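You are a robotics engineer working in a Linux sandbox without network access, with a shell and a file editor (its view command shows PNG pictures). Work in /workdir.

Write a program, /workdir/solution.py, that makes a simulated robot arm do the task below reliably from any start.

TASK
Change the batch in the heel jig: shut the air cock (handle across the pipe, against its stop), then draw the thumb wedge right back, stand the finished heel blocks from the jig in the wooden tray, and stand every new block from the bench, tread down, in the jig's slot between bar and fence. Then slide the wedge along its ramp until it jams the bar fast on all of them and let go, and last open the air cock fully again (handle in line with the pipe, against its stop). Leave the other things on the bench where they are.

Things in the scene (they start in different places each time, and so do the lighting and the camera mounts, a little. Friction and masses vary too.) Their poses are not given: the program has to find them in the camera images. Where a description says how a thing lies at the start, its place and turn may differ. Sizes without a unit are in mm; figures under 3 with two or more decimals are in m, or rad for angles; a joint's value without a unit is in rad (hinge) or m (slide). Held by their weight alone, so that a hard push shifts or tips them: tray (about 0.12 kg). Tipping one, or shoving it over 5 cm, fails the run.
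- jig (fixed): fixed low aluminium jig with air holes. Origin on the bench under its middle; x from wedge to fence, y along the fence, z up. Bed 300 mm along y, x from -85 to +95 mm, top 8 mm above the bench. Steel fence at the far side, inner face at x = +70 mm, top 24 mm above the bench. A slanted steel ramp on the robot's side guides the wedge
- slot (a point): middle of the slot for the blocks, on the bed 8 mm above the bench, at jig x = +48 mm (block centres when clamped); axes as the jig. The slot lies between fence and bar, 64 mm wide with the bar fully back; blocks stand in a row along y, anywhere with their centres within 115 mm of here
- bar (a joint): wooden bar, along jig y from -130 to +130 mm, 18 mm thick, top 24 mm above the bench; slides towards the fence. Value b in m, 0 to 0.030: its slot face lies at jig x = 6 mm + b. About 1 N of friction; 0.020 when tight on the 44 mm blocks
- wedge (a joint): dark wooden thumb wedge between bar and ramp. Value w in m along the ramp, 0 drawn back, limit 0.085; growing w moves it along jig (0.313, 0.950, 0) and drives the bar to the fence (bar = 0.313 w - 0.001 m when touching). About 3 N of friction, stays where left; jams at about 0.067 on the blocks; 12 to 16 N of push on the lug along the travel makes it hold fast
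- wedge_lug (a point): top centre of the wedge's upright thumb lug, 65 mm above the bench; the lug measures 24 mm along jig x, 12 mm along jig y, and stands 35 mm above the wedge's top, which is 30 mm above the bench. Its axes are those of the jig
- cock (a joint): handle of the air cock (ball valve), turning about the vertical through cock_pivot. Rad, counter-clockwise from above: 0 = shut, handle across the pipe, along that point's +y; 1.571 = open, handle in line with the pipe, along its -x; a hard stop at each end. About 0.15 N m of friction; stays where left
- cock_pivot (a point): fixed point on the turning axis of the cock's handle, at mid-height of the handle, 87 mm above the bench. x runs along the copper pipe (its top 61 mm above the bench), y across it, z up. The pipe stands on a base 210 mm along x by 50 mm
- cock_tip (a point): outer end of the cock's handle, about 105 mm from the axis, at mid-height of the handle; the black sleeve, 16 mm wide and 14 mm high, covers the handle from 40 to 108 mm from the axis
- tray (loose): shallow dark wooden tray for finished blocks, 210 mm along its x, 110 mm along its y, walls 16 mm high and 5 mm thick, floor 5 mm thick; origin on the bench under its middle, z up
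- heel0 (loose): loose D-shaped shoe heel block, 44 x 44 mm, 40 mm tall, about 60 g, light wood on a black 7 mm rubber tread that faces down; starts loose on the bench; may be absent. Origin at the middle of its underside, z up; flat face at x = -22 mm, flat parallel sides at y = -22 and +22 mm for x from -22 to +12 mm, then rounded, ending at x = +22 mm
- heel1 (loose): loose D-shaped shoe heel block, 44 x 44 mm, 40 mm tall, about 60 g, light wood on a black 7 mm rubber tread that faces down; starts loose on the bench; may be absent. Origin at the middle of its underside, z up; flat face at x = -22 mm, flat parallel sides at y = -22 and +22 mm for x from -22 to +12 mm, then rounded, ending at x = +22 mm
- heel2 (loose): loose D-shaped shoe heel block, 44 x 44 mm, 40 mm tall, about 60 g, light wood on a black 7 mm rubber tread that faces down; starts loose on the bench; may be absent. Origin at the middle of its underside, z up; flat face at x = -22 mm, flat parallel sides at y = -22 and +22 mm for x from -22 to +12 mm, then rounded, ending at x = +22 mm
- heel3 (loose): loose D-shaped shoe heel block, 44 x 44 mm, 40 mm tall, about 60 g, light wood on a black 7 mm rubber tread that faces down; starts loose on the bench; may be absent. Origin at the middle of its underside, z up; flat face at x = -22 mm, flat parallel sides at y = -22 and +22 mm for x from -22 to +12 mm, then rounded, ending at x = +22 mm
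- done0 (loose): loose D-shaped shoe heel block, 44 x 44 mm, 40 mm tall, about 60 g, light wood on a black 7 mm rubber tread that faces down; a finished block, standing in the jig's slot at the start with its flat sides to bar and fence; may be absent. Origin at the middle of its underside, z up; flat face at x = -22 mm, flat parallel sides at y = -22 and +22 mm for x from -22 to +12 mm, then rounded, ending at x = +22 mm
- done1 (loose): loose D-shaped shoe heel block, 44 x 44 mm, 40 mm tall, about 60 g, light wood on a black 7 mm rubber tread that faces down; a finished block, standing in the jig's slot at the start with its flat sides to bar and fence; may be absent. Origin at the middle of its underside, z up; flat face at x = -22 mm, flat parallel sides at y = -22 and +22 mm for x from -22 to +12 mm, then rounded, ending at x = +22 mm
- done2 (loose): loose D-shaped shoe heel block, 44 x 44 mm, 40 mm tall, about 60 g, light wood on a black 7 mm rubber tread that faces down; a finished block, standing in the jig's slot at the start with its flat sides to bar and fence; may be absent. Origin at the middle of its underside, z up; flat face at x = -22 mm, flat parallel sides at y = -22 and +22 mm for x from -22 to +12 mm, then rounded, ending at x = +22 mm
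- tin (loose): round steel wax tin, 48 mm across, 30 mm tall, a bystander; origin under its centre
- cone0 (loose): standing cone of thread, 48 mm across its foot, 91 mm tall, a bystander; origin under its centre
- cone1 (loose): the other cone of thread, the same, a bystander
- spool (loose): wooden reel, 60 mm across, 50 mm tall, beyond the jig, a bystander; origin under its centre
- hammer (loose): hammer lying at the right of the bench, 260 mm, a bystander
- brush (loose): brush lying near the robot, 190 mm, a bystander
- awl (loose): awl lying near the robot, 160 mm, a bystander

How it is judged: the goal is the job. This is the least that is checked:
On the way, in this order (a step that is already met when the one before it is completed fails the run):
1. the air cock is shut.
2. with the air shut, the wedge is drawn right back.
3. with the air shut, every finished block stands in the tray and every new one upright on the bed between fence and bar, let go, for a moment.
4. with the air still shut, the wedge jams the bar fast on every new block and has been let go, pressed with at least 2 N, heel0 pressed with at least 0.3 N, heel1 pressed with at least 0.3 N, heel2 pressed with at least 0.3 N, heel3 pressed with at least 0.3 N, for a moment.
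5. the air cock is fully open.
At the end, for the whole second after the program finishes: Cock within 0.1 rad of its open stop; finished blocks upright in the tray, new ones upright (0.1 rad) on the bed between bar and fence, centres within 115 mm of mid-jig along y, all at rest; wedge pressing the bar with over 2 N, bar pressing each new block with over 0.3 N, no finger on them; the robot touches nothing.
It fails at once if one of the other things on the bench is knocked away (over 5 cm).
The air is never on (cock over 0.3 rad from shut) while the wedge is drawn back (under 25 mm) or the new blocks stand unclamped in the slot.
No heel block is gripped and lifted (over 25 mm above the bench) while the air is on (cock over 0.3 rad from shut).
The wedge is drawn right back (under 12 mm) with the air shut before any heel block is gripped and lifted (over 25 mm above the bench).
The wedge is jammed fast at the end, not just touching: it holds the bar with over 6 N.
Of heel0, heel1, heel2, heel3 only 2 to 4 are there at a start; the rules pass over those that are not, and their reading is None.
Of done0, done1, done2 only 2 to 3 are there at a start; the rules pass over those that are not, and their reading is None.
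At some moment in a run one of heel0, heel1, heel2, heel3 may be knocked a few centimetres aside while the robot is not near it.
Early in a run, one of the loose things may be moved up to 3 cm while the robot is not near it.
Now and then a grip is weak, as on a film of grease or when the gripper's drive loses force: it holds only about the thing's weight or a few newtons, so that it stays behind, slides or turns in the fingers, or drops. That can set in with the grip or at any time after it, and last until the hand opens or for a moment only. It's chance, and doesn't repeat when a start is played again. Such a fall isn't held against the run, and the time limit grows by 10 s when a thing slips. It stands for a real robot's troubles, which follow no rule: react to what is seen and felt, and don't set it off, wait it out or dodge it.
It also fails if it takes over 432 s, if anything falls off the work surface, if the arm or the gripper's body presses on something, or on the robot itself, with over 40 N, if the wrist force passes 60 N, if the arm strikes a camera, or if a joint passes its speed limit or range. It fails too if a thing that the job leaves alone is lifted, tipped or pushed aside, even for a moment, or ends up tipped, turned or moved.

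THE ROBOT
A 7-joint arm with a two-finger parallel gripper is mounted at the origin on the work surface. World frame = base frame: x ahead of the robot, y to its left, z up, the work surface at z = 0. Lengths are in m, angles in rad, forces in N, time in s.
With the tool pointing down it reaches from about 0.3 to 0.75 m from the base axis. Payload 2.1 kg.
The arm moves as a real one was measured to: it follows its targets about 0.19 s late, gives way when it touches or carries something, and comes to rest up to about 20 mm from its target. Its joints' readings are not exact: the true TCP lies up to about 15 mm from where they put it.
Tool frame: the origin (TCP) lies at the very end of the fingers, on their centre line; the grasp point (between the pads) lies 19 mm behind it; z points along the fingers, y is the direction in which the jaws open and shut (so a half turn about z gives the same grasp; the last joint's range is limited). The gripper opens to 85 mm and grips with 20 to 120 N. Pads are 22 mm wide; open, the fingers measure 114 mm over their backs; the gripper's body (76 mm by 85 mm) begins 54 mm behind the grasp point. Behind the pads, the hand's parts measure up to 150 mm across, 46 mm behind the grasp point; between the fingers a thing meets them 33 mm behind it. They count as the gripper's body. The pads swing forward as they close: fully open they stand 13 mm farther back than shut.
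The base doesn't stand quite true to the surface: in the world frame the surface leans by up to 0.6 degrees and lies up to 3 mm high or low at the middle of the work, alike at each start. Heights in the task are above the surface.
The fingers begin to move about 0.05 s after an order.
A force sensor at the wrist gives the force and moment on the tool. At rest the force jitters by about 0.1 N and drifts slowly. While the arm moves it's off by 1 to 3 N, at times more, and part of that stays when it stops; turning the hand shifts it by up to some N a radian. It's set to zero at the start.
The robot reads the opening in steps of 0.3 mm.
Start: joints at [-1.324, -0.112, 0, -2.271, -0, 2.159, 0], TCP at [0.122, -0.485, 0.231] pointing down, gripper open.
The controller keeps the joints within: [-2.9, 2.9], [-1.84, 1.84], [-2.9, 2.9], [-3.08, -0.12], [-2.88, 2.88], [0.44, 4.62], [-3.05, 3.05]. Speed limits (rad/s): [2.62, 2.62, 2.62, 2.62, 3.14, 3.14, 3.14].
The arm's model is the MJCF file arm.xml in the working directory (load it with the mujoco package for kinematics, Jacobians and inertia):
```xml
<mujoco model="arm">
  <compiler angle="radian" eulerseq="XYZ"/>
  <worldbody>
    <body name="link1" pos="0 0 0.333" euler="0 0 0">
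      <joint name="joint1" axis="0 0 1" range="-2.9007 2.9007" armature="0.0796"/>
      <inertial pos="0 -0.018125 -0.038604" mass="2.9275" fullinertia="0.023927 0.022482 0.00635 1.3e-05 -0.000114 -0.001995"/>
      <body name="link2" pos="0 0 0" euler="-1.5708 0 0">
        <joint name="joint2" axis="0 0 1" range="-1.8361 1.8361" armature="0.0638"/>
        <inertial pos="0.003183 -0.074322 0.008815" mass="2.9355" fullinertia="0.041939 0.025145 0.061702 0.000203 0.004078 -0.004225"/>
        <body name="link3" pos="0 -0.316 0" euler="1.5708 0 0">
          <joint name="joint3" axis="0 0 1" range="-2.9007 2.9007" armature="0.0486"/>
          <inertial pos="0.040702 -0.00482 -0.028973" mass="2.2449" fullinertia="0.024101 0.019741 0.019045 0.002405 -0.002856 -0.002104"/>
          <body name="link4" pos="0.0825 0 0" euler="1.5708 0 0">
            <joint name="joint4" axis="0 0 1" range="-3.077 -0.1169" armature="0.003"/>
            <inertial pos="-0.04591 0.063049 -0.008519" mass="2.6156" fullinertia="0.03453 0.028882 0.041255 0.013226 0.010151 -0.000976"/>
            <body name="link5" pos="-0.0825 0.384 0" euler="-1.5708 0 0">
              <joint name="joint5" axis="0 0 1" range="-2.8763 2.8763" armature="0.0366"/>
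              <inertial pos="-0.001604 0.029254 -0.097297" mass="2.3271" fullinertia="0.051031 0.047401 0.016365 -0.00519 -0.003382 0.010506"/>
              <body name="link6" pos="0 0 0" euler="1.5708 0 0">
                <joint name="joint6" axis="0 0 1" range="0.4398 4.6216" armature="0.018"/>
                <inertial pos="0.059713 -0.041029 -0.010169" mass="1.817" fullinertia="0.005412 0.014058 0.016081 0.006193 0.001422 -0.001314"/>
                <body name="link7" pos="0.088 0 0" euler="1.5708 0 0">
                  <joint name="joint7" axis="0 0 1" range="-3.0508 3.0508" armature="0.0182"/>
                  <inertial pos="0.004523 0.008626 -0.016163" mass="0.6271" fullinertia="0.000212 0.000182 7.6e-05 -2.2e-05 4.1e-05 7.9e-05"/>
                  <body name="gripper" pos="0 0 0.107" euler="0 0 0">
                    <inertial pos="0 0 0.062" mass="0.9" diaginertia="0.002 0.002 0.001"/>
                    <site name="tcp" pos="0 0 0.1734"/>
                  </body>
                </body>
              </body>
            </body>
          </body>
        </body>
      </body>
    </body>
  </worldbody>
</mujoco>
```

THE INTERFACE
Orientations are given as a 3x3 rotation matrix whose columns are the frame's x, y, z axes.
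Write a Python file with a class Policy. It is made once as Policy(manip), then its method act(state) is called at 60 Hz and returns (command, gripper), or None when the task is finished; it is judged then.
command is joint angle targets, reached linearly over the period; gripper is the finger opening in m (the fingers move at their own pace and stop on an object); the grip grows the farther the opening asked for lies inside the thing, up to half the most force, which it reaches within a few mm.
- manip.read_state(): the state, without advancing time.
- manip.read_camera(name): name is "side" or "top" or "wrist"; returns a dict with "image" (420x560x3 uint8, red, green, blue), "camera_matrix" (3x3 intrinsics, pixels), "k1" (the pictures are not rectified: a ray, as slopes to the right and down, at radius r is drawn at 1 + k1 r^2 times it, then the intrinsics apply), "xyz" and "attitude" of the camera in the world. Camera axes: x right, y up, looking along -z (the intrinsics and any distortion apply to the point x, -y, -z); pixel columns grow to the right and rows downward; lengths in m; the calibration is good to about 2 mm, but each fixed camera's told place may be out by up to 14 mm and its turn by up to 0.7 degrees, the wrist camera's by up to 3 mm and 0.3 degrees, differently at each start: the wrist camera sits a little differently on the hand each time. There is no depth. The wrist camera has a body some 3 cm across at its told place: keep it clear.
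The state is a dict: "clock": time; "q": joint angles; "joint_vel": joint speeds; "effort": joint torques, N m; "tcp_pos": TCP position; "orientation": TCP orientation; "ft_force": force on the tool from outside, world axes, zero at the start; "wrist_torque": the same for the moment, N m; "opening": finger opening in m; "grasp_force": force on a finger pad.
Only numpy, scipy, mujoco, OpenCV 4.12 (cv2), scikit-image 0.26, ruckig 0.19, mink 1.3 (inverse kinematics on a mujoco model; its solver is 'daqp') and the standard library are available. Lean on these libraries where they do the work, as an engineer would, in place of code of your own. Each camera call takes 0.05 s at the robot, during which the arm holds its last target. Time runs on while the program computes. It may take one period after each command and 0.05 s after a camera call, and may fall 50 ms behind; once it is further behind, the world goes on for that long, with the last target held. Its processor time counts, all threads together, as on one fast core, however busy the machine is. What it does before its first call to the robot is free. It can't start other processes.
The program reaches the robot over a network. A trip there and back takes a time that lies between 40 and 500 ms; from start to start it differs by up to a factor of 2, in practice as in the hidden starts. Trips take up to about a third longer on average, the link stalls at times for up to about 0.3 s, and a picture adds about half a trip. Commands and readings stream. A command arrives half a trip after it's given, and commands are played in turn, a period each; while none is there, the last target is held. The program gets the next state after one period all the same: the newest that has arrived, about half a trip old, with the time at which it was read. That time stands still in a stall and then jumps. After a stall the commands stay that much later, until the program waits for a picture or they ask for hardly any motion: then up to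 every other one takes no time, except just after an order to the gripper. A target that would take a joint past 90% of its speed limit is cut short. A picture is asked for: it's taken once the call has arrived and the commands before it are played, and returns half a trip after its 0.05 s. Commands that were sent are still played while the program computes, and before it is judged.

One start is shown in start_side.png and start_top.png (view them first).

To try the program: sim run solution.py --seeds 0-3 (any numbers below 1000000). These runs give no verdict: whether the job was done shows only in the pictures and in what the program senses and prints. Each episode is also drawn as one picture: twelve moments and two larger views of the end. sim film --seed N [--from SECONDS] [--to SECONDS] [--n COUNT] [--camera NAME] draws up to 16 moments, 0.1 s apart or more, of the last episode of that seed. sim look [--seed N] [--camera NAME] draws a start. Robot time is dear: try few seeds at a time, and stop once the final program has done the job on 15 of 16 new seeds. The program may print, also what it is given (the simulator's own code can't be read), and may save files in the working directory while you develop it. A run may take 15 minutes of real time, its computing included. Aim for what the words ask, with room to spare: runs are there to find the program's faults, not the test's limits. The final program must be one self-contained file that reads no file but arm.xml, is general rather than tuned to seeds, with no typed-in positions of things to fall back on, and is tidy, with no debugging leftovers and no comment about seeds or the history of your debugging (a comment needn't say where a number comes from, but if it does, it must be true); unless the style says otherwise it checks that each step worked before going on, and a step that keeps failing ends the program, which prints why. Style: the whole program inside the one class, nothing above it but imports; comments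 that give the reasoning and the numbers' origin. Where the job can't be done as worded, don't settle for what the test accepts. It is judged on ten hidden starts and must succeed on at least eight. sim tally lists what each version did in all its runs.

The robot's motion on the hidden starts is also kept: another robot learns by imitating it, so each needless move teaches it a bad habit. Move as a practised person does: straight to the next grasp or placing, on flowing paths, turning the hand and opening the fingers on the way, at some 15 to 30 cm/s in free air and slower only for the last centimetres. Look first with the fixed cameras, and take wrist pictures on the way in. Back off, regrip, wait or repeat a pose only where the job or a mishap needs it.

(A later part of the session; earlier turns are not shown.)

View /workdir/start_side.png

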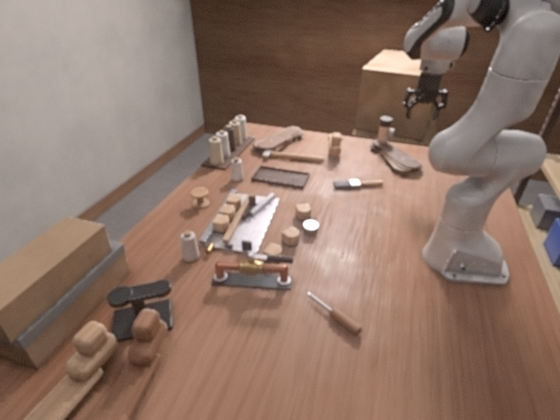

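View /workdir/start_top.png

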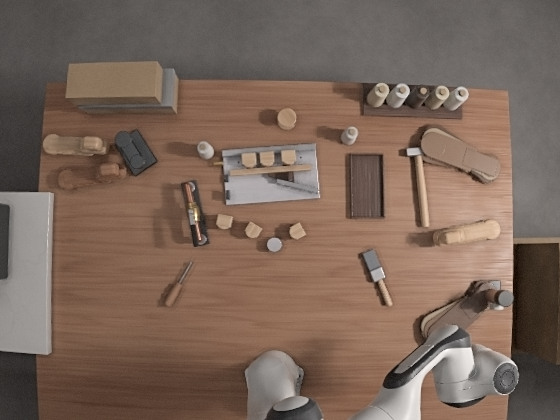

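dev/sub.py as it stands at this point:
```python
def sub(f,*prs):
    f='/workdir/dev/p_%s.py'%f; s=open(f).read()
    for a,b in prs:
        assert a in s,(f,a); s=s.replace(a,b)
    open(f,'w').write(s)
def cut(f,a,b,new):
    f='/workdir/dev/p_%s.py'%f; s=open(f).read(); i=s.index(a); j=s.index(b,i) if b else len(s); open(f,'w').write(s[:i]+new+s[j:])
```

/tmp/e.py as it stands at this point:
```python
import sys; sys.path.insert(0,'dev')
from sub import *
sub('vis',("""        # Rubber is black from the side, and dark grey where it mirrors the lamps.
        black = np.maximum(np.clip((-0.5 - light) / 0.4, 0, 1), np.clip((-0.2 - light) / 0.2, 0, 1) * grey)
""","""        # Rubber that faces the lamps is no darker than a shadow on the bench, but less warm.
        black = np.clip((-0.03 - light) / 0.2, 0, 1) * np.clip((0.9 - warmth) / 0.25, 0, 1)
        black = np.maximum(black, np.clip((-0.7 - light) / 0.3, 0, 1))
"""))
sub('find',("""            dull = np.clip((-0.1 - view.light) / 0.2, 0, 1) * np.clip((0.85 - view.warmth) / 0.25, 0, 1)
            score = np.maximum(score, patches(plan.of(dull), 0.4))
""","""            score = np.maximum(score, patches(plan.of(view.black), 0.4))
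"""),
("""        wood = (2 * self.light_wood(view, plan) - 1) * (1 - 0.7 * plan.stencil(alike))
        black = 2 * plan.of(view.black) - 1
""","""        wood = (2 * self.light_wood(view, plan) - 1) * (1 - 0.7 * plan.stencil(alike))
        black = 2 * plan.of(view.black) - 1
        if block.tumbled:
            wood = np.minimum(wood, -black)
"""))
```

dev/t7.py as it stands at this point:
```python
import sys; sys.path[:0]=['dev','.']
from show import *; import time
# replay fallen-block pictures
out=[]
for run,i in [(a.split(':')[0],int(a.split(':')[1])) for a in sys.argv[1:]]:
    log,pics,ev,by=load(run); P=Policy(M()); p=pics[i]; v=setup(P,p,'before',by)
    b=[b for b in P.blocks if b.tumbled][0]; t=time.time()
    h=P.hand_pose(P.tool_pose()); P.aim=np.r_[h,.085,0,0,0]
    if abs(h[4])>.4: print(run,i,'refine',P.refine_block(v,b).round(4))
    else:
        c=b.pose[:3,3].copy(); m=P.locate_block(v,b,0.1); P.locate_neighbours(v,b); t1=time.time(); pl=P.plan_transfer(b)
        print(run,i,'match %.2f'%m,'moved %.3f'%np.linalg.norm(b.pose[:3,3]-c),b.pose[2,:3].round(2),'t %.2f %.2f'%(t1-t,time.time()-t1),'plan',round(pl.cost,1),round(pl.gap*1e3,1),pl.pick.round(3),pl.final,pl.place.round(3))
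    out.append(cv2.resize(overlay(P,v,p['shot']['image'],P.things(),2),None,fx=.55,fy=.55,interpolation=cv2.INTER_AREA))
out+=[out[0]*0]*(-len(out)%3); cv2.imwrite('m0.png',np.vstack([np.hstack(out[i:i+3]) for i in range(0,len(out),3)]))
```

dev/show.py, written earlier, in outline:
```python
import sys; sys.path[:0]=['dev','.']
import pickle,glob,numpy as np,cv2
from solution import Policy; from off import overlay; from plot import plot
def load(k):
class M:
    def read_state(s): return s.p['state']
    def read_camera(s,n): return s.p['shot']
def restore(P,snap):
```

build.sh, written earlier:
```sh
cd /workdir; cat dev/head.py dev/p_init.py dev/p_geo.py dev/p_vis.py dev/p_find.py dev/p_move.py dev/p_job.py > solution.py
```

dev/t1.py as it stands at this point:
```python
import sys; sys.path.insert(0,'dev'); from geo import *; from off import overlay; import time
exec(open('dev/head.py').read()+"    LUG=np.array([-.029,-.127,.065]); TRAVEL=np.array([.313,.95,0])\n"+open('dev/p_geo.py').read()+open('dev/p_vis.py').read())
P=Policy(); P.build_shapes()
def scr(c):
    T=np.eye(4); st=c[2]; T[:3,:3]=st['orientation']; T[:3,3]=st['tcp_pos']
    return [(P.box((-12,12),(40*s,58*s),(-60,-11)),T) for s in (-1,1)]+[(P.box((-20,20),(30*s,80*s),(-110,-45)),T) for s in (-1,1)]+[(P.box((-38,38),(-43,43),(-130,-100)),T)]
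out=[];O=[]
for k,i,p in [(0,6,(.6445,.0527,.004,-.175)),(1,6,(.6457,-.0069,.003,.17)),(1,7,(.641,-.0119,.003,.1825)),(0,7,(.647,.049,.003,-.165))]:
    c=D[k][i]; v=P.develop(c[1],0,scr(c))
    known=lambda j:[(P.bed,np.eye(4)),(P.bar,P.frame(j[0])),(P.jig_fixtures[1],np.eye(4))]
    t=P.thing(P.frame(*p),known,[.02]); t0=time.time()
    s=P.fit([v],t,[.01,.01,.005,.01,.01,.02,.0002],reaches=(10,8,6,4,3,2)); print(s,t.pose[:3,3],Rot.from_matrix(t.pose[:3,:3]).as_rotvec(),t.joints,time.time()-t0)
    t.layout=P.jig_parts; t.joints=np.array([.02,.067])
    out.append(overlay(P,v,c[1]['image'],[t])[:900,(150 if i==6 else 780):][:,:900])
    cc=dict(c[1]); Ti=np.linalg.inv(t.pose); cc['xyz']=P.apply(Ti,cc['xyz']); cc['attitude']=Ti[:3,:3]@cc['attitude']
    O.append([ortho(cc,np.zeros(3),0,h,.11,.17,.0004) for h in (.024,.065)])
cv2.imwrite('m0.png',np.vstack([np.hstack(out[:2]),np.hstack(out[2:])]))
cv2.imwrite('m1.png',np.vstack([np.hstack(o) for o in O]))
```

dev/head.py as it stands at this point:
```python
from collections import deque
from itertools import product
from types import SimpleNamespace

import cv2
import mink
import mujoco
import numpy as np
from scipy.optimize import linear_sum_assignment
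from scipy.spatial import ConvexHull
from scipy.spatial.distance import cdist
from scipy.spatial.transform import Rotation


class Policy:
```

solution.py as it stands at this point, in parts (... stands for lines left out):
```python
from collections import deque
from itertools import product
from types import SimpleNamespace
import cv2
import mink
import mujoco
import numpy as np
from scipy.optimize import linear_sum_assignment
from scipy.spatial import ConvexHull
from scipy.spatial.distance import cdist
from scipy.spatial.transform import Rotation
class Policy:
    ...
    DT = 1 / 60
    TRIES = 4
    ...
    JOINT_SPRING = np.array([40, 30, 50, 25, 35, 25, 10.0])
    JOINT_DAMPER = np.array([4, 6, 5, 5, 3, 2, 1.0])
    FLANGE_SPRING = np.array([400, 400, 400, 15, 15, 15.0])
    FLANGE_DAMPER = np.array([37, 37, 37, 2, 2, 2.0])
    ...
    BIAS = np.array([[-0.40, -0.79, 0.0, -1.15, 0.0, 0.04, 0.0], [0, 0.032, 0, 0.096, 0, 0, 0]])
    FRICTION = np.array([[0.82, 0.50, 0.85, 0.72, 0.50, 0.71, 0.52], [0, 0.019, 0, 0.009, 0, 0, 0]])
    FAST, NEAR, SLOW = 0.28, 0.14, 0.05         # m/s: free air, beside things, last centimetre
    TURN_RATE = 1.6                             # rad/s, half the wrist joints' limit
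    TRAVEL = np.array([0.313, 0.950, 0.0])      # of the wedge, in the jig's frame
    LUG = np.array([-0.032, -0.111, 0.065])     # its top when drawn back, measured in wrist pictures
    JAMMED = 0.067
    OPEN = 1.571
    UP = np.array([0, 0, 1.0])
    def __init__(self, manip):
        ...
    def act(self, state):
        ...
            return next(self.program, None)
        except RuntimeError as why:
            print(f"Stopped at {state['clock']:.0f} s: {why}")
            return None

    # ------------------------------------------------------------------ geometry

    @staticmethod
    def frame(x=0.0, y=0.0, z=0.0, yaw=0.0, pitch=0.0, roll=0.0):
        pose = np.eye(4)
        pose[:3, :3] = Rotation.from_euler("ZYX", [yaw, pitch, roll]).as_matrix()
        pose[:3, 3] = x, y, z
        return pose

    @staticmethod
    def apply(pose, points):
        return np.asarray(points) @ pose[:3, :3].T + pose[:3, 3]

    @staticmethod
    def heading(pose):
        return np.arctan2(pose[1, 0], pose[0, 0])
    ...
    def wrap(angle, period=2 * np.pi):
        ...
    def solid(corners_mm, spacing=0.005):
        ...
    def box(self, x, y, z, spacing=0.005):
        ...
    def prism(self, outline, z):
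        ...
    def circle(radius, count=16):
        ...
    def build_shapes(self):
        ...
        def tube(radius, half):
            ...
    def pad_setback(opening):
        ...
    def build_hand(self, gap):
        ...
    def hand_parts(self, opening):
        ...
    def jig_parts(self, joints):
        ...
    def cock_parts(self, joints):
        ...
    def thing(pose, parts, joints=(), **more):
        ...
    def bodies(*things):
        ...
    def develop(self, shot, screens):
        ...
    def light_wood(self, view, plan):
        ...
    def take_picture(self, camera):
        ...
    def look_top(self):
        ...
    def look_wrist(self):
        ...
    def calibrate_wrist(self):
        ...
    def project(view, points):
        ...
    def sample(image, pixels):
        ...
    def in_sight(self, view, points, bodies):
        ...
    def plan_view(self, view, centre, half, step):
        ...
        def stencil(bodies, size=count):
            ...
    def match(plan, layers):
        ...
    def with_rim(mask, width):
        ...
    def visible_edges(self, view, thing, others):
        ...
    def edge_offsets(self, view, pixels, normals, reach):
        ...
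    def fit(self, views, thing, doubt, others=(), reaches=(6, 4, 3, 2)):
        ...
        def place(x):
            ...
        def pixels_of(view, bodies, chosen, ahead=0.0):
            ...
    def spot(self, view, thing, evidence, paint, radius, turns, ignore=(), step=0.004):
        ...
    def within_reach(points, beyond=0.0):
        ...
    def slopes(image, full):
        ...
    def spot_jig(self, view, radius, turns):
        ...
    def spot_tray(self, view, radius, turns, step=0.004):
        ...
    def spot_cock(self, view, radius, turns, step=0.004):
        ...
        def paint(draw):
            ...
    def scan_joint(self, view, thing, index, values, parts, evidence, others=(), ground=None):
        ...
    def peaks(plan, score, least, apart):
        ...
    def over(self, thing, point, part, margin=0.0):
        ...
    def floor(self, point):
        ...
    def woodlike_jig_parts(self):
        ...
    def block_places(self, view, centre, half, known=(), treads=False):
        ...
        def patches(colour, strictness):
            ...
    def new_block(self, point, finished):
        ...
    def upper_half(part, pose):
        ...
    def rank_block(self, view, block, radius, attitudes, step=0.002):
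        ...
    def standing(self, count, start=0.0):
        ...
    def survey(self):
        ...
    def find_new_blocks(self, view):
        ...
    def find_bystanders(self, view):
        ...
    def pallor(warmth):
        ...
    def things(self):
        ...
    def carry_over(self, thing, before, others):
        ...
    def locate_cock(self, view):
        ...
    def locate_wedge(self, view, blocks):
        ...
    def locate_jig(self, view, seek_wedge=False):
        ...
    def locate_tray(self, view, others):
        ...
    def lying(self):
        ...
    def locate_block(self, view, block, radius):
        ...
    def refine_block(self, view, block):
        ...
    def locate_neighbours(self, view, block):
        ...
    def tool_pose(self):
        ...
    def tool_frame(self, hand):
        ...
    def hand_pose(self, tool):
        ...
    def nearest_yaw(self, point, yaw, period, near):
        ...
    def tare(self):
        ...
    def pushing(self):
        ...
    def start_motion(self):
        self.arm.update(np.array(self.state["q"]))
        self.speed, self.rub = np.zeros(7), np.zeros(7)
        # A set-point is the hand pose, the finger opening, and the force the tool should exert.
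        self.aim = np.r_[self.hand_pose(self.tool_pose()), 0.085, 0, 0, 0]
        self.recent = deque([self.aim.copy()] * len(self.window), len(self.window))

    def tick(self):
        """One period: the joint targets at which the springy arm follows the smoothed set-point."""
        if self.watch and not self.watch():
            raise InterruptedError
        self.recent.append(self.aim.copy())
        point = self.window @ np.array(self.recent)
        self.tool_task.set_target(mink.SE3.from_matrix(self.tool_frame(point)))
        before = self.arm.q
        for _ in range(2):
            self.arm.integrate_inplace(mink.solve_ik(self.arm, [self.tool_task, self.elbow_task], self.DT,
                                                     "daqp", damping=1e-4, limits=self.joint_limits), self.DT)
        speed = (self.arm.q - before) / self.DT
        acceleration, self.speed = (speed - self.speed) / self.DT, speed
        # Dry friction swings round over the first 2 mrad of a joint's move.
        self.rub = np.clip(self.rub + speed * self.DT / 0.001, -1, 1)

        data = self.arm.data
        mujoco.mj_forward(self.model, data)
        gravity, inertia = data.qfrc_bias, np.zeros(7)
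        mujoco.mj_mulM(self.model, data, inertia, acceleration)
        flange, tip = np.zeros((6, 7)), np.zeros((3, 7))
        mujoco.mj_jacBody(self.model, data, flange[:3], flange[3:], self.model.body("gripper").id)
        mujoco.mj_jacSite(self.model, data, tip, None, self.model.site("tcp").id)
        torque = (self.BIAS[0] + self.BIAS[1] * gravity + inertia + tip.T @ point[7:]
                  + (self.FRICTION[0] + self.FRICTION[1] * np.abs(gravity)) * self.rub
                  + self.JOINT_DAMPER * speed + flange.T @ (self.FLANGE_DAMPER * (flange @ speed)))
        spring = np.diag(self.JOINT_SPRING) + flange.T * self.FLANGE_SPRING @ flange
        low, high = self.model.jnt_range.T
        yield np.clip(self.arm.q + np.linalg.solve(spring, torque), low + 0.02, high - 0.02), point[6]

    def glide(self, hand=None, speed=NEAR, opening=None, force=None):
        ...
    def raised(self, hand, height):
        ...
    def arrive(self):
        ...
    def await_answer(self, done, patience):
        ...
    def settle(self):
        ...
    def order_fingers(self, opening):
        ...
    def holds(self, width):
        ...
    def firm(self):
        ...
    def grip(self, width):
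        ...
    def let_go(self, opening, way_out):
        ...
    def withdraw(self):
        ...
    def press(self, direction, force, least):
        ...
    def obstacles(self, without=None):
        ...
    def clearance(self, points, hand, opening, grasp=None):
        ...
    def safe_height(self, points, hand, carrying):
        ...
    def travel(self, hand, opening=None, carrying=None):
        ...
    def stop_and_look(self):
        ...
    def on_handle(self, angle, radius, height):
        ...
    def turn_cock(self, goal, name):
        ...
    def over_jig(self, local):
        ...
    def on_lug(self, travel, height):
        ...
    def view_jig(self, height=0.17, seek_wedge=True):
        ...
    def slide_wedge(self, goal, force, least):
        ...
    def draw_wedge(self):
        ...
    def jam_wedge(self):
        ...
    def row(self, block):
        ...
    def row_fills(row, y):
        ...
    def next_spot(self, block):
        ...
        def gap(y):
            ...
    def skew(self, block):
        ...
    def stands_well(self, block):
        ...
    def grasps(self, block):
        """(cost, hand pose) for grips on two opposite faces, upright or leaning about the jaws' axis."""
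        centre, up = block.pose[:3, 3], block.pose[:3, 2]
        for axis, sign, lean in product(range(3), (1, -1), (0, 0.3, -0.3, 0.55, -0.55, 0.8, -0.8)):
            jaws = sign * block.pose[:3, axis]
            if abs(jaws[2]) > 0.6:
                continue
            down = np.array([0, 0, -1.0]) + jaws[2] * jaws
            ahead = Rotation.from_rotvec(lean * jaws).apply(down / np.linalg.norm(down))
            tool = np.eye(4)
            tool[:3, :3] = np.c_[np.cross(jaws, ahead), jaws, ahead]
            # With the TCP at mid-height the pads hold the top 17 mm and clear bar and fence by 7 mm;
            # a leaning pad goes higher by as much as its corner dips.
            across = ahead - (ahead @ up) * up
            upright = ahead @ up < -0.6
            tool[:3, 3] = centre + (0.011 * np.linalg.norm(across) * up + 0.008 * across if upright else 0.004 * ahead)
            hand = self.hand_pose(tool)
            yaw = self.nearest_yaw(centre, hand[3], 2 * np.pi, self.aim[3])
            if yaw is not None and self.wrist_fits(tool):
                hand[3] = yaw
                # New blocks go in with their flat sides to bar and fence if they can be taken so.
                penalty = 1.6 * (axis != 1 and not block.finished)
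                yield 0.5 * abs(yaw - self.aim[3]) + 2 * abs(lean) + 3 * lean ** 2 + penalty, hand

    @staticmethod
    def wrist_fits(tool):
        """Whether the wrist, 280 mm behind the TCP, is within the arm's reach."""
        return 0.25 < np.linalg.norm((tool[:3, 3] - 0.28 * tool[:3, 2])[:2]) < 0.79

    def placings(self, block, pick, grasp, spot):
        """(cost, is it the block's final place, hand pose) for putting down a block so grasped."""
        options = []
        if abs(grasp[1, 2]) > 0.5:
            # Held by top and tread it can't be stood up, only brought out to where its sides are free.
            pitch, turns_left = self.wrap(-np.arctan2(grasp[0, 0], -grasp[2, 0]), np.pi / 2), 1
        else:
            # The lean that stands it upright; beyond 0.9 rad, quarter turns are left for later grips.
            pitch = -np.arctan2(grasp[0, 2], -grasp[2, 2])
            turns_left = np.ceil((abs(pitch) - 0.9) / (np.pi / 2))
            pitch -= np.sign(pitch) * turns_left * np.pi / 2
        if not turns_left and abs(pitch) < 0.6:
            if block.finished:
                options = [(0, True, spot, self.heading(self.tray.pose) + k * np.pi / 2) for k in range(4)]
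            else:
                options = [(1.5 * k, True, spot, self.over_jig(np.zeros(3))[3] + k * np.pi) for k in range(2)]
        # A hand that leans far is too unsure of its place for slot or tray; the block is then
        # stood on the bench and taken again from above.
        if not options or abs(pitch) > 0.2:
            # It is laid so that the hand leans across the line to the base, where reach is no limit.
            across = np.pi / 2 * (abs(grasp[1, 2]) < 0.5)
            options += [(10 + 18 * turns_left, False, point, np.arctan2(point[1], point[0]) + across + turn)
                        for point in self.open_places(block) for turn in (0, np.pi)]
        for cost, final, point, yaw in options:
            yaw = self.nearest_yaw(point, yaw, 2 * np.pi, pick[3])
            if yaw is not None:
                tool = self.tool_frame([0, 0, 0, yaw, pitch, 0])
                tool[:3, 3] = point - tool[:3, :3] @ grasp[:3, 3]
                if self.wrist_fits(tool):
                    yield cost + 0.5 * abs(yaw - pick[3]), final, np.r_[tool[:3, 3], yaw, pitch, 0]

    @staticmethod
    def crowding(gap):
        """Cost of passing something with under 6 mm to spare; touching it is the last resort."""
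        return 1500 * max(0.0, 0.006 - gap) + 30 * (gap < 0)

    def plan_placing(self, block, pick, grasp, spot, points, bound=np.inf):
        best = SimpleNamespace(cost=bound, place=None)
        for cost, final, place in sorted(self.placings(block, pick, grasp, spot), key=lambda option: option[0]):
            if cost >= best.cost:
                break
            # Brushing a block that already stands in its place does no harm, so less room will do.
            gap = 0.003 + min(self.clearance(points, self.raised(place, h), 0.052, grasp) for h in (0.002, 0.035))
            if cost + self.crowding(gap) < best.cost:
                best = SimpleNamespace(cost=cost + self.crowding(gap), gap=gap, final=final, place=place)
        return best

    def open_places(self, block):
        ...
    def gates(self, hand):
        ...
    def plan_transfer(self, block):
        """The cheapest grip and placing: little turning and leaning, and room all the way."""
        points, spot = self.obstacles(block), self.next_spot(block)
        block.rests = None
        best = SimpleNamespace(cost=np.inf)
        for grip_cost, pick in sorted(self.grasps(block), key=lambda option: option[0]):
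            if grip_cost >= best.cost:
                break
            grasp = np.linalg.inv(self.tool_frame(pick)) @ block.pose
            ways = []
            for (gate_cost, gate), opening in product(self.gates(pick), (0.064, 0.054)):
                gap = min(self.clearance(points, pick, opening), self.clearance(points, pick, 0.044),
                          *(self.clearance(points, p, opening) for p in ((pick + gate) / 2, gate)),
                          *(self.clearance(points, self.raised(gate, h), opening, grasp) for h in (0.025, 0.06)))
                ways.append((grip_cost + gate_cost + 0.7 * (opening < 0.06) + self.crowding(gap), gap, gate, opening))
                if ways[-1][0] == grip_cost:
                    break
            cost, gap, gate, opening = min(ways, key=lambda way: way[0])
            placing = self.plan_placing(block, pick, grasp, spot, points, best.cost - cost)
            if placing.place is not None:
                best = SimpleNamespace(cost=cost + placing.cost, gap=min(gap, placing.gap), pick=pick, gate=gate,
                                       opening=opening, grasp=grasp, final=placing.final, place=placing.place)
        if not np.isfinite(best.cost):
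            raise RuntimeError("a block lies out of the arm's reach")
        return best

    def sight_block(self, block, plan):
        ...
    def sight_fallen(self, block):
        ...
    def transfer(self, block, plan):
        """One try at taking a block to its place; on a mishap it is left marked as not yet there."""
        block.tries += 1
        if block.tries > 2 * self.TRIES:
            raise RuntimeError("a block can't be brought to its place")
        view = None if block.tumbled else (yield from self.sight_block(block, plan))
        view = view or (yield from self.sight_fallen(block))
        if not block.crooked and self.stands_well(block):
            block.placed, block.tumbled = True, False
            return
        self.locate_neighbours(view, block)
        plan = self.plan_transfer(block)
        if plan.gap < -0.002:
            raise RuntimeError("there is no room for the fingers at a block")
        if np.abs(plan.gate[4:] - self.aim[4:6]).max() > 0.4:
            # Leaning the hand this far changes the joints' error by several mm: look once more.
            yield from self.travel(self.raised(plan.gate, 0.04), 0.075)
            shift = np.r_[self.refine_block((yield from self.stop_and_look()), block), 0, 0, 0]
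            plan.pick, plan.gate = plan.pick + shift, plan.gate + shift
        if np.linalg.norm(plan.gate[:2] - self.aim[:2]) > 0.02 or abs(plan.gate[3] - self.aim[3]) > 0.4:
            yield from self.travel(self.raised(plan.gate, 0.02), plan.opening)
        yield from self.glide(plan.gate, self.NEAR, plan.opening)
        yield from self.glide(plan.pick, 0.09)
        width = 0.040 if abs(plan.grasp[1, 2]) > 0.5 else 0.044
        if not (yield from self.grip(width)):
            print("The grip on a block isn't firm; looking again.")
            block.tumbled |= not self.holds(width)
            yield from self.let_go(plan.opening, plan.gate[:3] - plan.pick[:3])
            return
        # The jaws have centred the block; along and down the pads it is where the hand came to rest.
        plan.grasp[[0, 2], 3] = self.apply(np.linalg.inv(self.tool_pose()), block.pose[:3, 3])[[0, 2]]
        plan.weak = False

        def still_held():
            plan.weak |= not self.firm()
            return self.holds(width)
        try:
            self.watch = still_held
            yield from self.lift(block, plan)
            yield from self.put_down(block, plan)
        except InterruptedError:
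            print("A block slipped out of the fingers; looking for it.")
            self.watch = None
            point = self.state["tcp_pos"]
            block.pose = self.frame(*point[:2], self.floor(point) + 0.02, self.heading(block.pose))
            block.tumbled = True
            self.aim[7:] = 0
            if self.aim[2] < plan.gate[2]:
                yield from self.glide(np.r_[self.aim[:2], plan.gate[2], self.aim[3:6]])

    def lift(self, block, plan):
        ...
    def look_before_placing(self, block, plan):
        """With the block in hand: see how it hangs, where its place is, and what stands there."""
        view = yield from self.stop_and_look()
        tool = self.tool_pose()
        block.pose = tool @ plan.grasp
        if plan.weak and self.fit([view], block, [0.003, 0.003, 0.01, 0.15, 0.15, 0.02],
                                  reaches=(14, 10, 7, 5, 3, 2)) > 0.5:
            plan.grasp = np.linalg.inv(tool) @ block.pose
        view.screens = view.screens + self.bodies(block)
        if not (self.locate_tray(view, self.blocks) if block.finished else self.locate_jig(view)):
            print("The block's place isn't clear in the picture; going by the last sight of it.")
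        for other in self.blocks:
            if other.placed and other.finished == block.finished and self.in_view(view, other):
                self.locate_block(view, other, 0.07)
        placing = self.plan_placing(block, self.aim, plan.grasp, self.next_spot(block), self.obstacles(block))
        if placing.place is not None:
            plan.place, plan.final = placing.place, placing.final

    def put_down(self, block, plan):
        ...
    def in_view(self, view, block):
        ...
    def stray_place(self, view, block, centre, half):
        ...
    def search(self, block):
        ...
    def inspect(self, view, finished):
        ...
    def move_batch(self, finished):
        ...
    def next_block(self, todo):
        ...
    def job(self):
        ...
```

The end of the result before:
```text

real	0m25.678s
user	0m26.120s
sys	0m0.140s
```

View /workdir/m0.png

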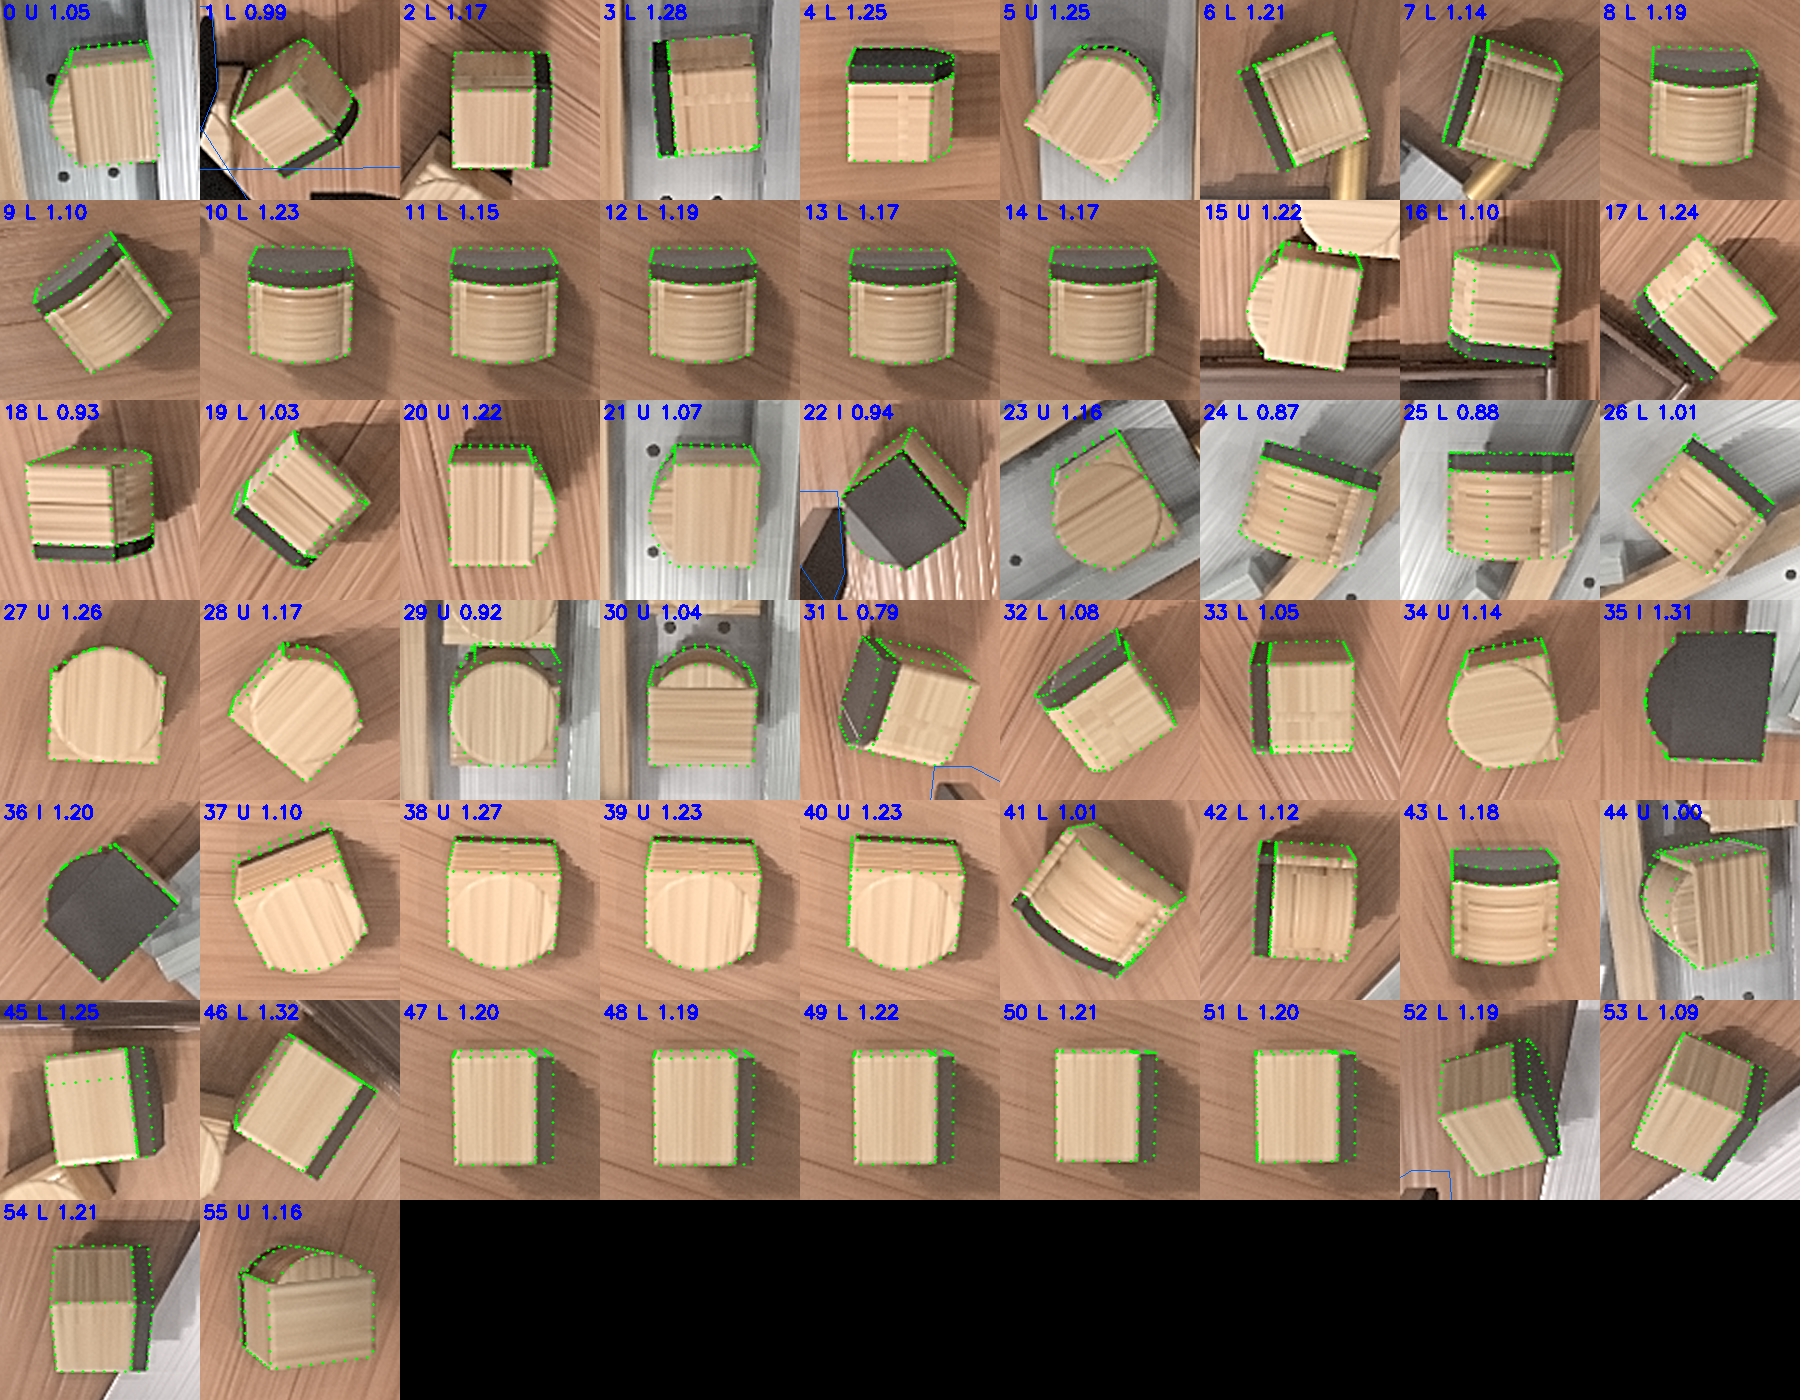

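```bash
cd /workdir && cat > /tmp/e.py <<'E'
import sys; sys.path.insert(0,'dev')
from sub import *
sub('move',("""        self.tool_task.set_target(mink.SE3.from_matrix(self.tool_frame(point)))
        before = self.arm.q
        for _ in range(2):
            self.arm.integrate_inplace(mink.solve_ik(self.arm, [self.tool_task, self.elbow_task], self.DT,
                                                     "daqp", damping=1e-4, limits=self.joint_limits), self.DT)
""","""        before = self.arm.q
        self.follow(self.arm, point)
"""),
("""    def tick(self):
""","""    def follow(self, arm, hand):
        \"\"\"Inverse kinematics for a hand pose near the one that the arm has.\"\"\"
        self.tool_task.set_target(mink.SE3.from_matrix(self.tool_frame(hand)))
        for _ in range(2):
            arm.integrate_inplace(mink.solve_ik(arm, [self.tool_task, self.elbow_task], self.DT, "daqp",
                                                damping=1e-4, limits=self.joint_limits), self.DT)

    def can_follow(self, *hands):
        \"\"\"Rehearse a path of a leaning hand; an upright one is within the joints' ranges anyway.\"\"\"
        if np.abs(np.array(hands)[:, 4:]).max() < 0.15:
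            return True
        arm = mink.Configuration(self.model, self.arm.q)
        for start, end in pairwise((self.aim[:6], *hands)):
            for hand in np.linspace(start, end, 9)[1:]:
                self.follow(arm, hand)
                # At joint 6 = pi the hand is in line with the forearm and the wrist would flip over;
                # the elbow leaves its place, or straightens, only when the other joints run out.
                q = arm.q
                if q[5] > 2.9 or abs(q[2]) > 0.1 or not -2.95 < q[3] < -0.7 or abs(q[6]) > 2.9:
                    return False
        return True

    def tick(self):
"""))
s=open('dev/head.py').read().replace("import product","import pairwise, product"); open('dev/head.py','w').write(s)
cut('job','    @staticmethod\n    def wrist_fits','    @staticmethod\n    def crowding','''    def placings(self, block, pick, grasp, spot):
        """(cost, is it the block's final place, hand pose) for putting down a block so grasped."""
        by_ends = abs(grasp[1, 2]) > 0.5            # held by top and tread
        x, _, z = grasp[:3, 0 if by_ends else 2]
        options = []
        # At these leans of the hand one of the block's faces is level.
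        for pitch in self.wrap(-np.arctan2(x, -z) + np.arange(4) * np.pi / 2):
            if abs(pitch) > 0.9:
                continue
            nose, _, up = (self.tool_frame([0, 0, 0, 0, pitch, 0]) @ grasp)[2, :3]
            if up > 0.7 and abs(pitch) < 0.6:
                if block.finished:
                    options += [(0, True, spot, self.heading(self.tray.pose) + k * np.pi / 2, pitch) for k in range(4)]
                else:
                    options += [(1.5 * k, True, spot, self.over_jig(np.zeros(3))[3] + k * np.pi, pitch) for k in range(2)]
            if up < 0.7 or abs(pitch) > 0.2:
                # A fallen block is righted on the open bench, a quarter turn to a grip, and a hand that
                # leans far is too unsure of its place for slot or tray. Each such rest costs 18 more
                # the further it is from upright, and on its round end a block would roll.
                cost = 10 + 18 * (1 - round(up)) + 9 * (nose < -0.7)
                # It is laid so that the hand leans across the line to the base, where reach is no limit.
                across = np.pi / 2 * (not by_ends)
                options += [(cost, False, point, np.arctan2(point[1], point[0]) + across + turn, pitch)
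                            for point in self.open_places(block) for turn in (0, np.pi)]
        for cost, final, point, yaw, pitch in options:
            yaw = self.nearest_yaw(point, yaw, 2 * np.pi, pick[3])
            if yaw is not None:
                place = np.r_[point, yaw, pitch, 0]
                place[:3] -= self.tool_frame(place)[:3, :3] @ grasp[:3, 3]
                yield cost + 0.5 * abs(yaw - pick[3]), final, place

''')
sub('job',(" and self.wrist_fits(tool):",":"),
("            if cost + self.crowding(gap) < best.cost:","            if cost + self.crowding(gap) < best.cost and self.can_follow(pick, place):"),
("""            grasp = np.linalg.inv(self.tool_frame(pick)) @ block.pose
            ways = []""","""            if not self.can_follow(pick):
                continue
            grasp = np.linalg.inv(self.tool_frame(pick)) @ block.pose
            ways = []"""),
("self.plan_placing(block, self.aim, plan.grasp","self.plan_placing(block, self.aim[:6], plan.grasp"),
("block.tries > 2 * self.TRIES","block.tries > 3 * self.TRIES"))
E
python /tmp/e.py && sh dev/build.sh
sed -i "s/h=P.hand_pose(P.tool_pose()); P.aim=.*/h=P.hand_pose(P.tool_pose()); P.aim=np.r_[h,.085,0,0,0]; P.arm.update(np.array(p['state']['q']))/" dev/t7.py
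python dev/t7.py 249357:5 249357:6 249417:10 249417:12 254013:10 254013:11 254013:13 254081:9 254081:10 254081:11 254084:11 254084:18 254084:19 254084:21 258069:18 258069:19 258088:15 258119:6 258119:7 258119:9 258239:5 258239:7
```

```text
249357 5 match 0.99 moved 0.105 [ 0.05 -1.   -0.05] t 0.46 0.33 plan 29.5 7.4 [ 0.513 -0.204  0.021 -2.516  0.     0.053] False [ 0.303 -0.169  0.019 -0.508 -0.046  0.   ]
249357 6 match 1.17 moved 0.002 [ 0.05 -1.   -0.02] t 0.48 0.30 plan 29.0 9.4 [ 0.513 -0.205  0.021 -2.528  0.     0.019] False [ 0.303 -0.17   0.019 -0.511 -0.05   0.   ]
249417 10 match 1.28 moved 0.027 [-0.94 -0.33 -0.02] t 0.33 0.20 plan 38.4 15.7 [ 0.63  -0.021  0.029 -0.079  0.    -0.335] False [ 0.421  0.12   0.019 -1.292 -0.019  0.   ]
249417 12 match 1.25 moved 0.002 [0.04 1.   0.03] t 0.36 0.11 plan 30.2 48.5 [ 0.421  0.058  0.019 -0.083  0.     0.037] False [ 0.421  0.093  0.019 -1.355  0.027  0.   ]
254013 10 match 1.21 moved 0.055 [-1.   -0.01  0.01] t 0.41 0.13 plan 38.7 13.2 [ 0.586  0.143  0.016  0.531 -0.    -0.01 ] False [0.516 0.178 0.02  1.902 0.011 0.   ]
254013 11 match 1.14 moved 0.002 [1.   0.01 0.04] t 0.41 0.11 plan 29.3 14.1 [ 0.588  0.142  0.02   0.538  0.    -0.008] False [0.518 0.177 0.02  1.901 0.038 0.   ]
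254013 13 match 1.10 moved 0.003 [1.   0.06 0.02] t 0.40 0.12 plan 29.0 39.6 [ 0.597  0.208  0.022  0.499  0.    -0.056] False [0.597 0.208 0.02  1.906 0.021 0.   ]
254081 9 match 1.10 moved 0.012 [ 0.01  1.   -0.05] t 0.48 0.35 plan 28.2 7.6 [ 0.528 -0.262  0.017 -1.677  0.    -0.011] False [ 0.353 -0.157  0.019 -1.99   0.054  0.   ]
254081 10 match 1.24 moved 0.008 [-0.03  1.   -0.01] t 0.44 0.28 plan 28.5 6.3 [ 0.529 -0.26   0.019 -1.668  0.     0.027] False [ 0.599 -0.225  0.019 -1.93   0.007  0.   ]
254081 11 match 0.93 moved 0.097 [ 0.02 -1.    0.01] t 0.45 0.11 plan 15.1 21.0 [ 0.286 -0.138  0.015  1.357  0.8   -0.028] False [ 0.357 -0.14   0.03   1.182 -0.757  0.   ]
254084 11 match 0.94 moved 0.067 [-0.01 -0.03 -1.  ] t 0.27 0.33 plan 46.7 27.8 [ 0.448 -0.185  0.016 -2.543  0.     0.03 ] False [ 0.308 -0.149  0.019 -2.022 -0.012  0.   ]
254084 18 match 0.87 moved 0.011 [ 0.16 -0.97  0.19] t 0.43 0.41 plan 11.1 2.2 [ 0.564  0.043  0.037 -1.434  0.787 -0.225] True [ 0.631  0.013  0.036 -1.641 -0.576  0.   ]
254084 19 match 0.88 moved 0.017 [ 0.23 -0.96  0.17] t 0.44 0.34 plan 12.5 1.2 [ 0.562  0.043  0.038 -1.525  0.773 -0.326] True [ 0.631  0.013  0.036 -1.641 -0.597  0.   ]
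254084 21 match 1.01 moved 0.008 [ 0.99 -0.14  0.08] t 0.38 0.35 plan 28.4 6.3 [ 0.563  0.051  0.027 -1.239  0.     0.141] False [ 0.422  0.156  0.02  -1.217  0.079  0.   ]
258069 18 match 0.79 moved 0.074 [ 1.   -0.01  0.  ] t 0.43 0.14 plan 29.1 67.9 [ 0.489  0.185  0.017 -0.386  0.     0.014] False [ 0.489  0.22   0.018 -1.147  0.002  0.   ]
258069 19 match 1.08 moved 0.005 [-0.01 -1.    0.02] t 0.42 0.14 plan 30.3 66.6 [ 0.487  0.185  0.019 -0.446  0.     0.015] False [ 0.487  0.22   0.018 -1.147  0.023  0.   ]
258088 15 match 1.20 moved 0.007 [-0.13 -0.09 -0.99] t 0.25 0.33 plan 47.0 11.9 [ 0.477 -0.117  0.022 -0.061  0.    -0.091] False [ 0.407 -0.188  0.018  1.14   0.129  0.   ]
258119 6 match 1.25 moved 0.059 [-0.07 -0.98  0.16] t 0.57 0.34 plan 29.1 8.9 [ 0.415  0.346  0.019 -1.698  0.    -0.159] False [0.415 0.171 0.019 0.391 0.072 0.   ]
258119 7 match 1.32 moved 0.016 [-0.99  0.12 -0.07] t 0.49 0.34 plan 38.3 8.3 [ 0.422  0.347  0.022 -1.638  0.     0.07 ] False [0.421 0.172 0.019 0.387 0.122 0.   ]
258119 9 match 1.19 moved 0.003 [-0.99  0.1   0.02] t 0.42 0.12 plan 37.0 50.7 [ 0.427  0.164  0.02   0.37   0.    -0.019] False [0.426 0.164 0.019 0.367 0.099 0.   ]
258239 5 match 1.19 moved 0.051 [-0.87 -0.49 -0.01] t 0.37 0.34 plan 39.6 13.8 [ 0.559 -0.     0.023  1.875  0.    -0.014] False [0.452 0.07  0.022 0.153 0.516 0.   ]
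258239 7 match 1.21 moved 0.004 [-0.86 -0.5  -0.02] t 0.42 0.36 plan 39.4 15.8 [ 5.590e-01  1.000e-03  2.500e-02  1.894e+00  0.000e+00 -1.800e-02] False [0.452 0.071 0.022 0.155 0.527 0.   ]
```

```bash
cd /workdir && python - <<'E'
import sys; sys.path[:0]=['dev','.']
from show import *; import mink
np.set_printoptions(precision=2,suppress=True,linewidth=200)
P=Policy(M()); log,pics,ev,by=load('258119'); p=pics[9]; v=setup(P,p,'before',by)
def go(r,yaw,pitch):
    arm=mink.Configuration(P.model,np.array([0,0,0,-2.4,0,2.4,0.]))
    a=np.array([r,0,.1,0,0,0]); [P.follow(arm,a) for _ in range(5)]
    for h in np.linspace(a,[r,0,.02,yaw,pitch,0],20): P.follow(arm,h)
    return arm.q
for r in (.35,.45,.55,.65):
    print(r,'up',go(r,0,0))
    for yaw,pitch in ((0,.8),(0,-.8),(1.57,.8),(1.57,-.8),(.8,.8),(.8,-.8),(1.2,-.8)): print('  ',yaw,pitch,go(r,yaw,pitch))
E
```

```text
0.35 up [-0.   -0.   -0.   -2.88 -0.    2.88  0.  ]
   0 0.8 [-0.    0.51  0.   -2.11 -0.    1.82  0.  ]
   0 -0.8 [ 1.15 -0.84 -1.84 -3.03 -2.83  2.44  1.83]
   1.57 0.8 [ 0.41  0.26  0.   -2.59 -0.93  2.19 -0.33]
   1.57 -0.8 [-0.41  0.26 -0.01 -2.59  0.94  2.19 -2.81]
   0.8 0.8 [ 0.26  0.43  0.   -2.26 -0.41  1.94 -0.24]
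   0.8 -0.8 [-0.33  0.08 -0.02 -2.89  1.82  2.4  -2.91]
   1.2 -0.8 [-0.41  0.17 -0.02 -2.75  1.31  2.3  -2.83]
0.45 up [-0.    0.2  -0.   -2.56 -0.    2.76  0.  ]
   0 0.8 [ 0.    0.74  0.   -1.68 -0.    1.62 -0.  ]
   0 -0.8 [-0.    0.63  0.   -2.89 -0.    4.32 -0.  ]
   1.57 0.8 [ 0.35  0.42 -0.   -2.3  -0.93  2.14 -0.47]
   1.57 -0.8 [-0.34  0.42 -0.   -2.3   0.93  2.14 -2.67]
   0.8 0.8 [ 0.23  0.63  0.   -1.89 -0.41  1.79 -0.33]
   0.8 -0.8 [-0.23  0.23 -0.02 -2.64  1.82  2.44 -2.77]
   1.2 -0.8 [-0.32  0.32 -0.01 -2.49  1.3   2.3  -2.69]
0.55 up [-0.    0.4  -0.   -2.22 -0.    2.62  0.  ]
   0 0.8 [ 0.    1.09  0.   -1.02 -0.    1.31 -0.  ]
   0 -0.8 [-0.    0.62 -0.   -2.64 -0.    4.06 -0.  ]
   1.57 0.8 [ 0.3   0.6  -0.01 -1.98 -0.89  2.07 -0.62]
   1.57 -0.8 [-0.3   0.6   0.   -1.98  0.9   2.07 -2.52]
   0.8 0.8 [ 0.21  0.89 -0.   -1.41 -0.41  1.59 -0.43]
   0.8 -0.8 [-0.17  0.39 -0.01 -2.36  1.75  2.49 -2.59]
   1.2 -0.8 [-0.26  0.48 -0.   -2.2   1.25  2.29 -2.52]
0.65 up [-0.    0.62  0.   -1.82 -0.    2.44  0.  ]
   0 0.8 [-0.    1.28  0.   -0.68 -0.    1.16  0.  ]
   0 -0.8 [ 0.    0.69 -0.   -2.35  0.    3.83 -0.  ]
   1.57 0.8 [ 0.27  0.82 -0.01 -1.57 -0.84  1.97 -0.79]
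   1.57 -0.8 [-0.27  0.82  0.01 -1.58  0.84  1.97 -2.35]
   0.8 0.8 [ 0.22  1.33 -0.04 -0.61 -0.4   1.27 -0.6 ]
   0.8 -0.8 [-0.14  0.57  0.   -2.05  1.61  2.53 -2.38]
   1.2 -0.8 [-0.24  0.67  0.01 -1.86  1.15  2.26 -2.33]
```

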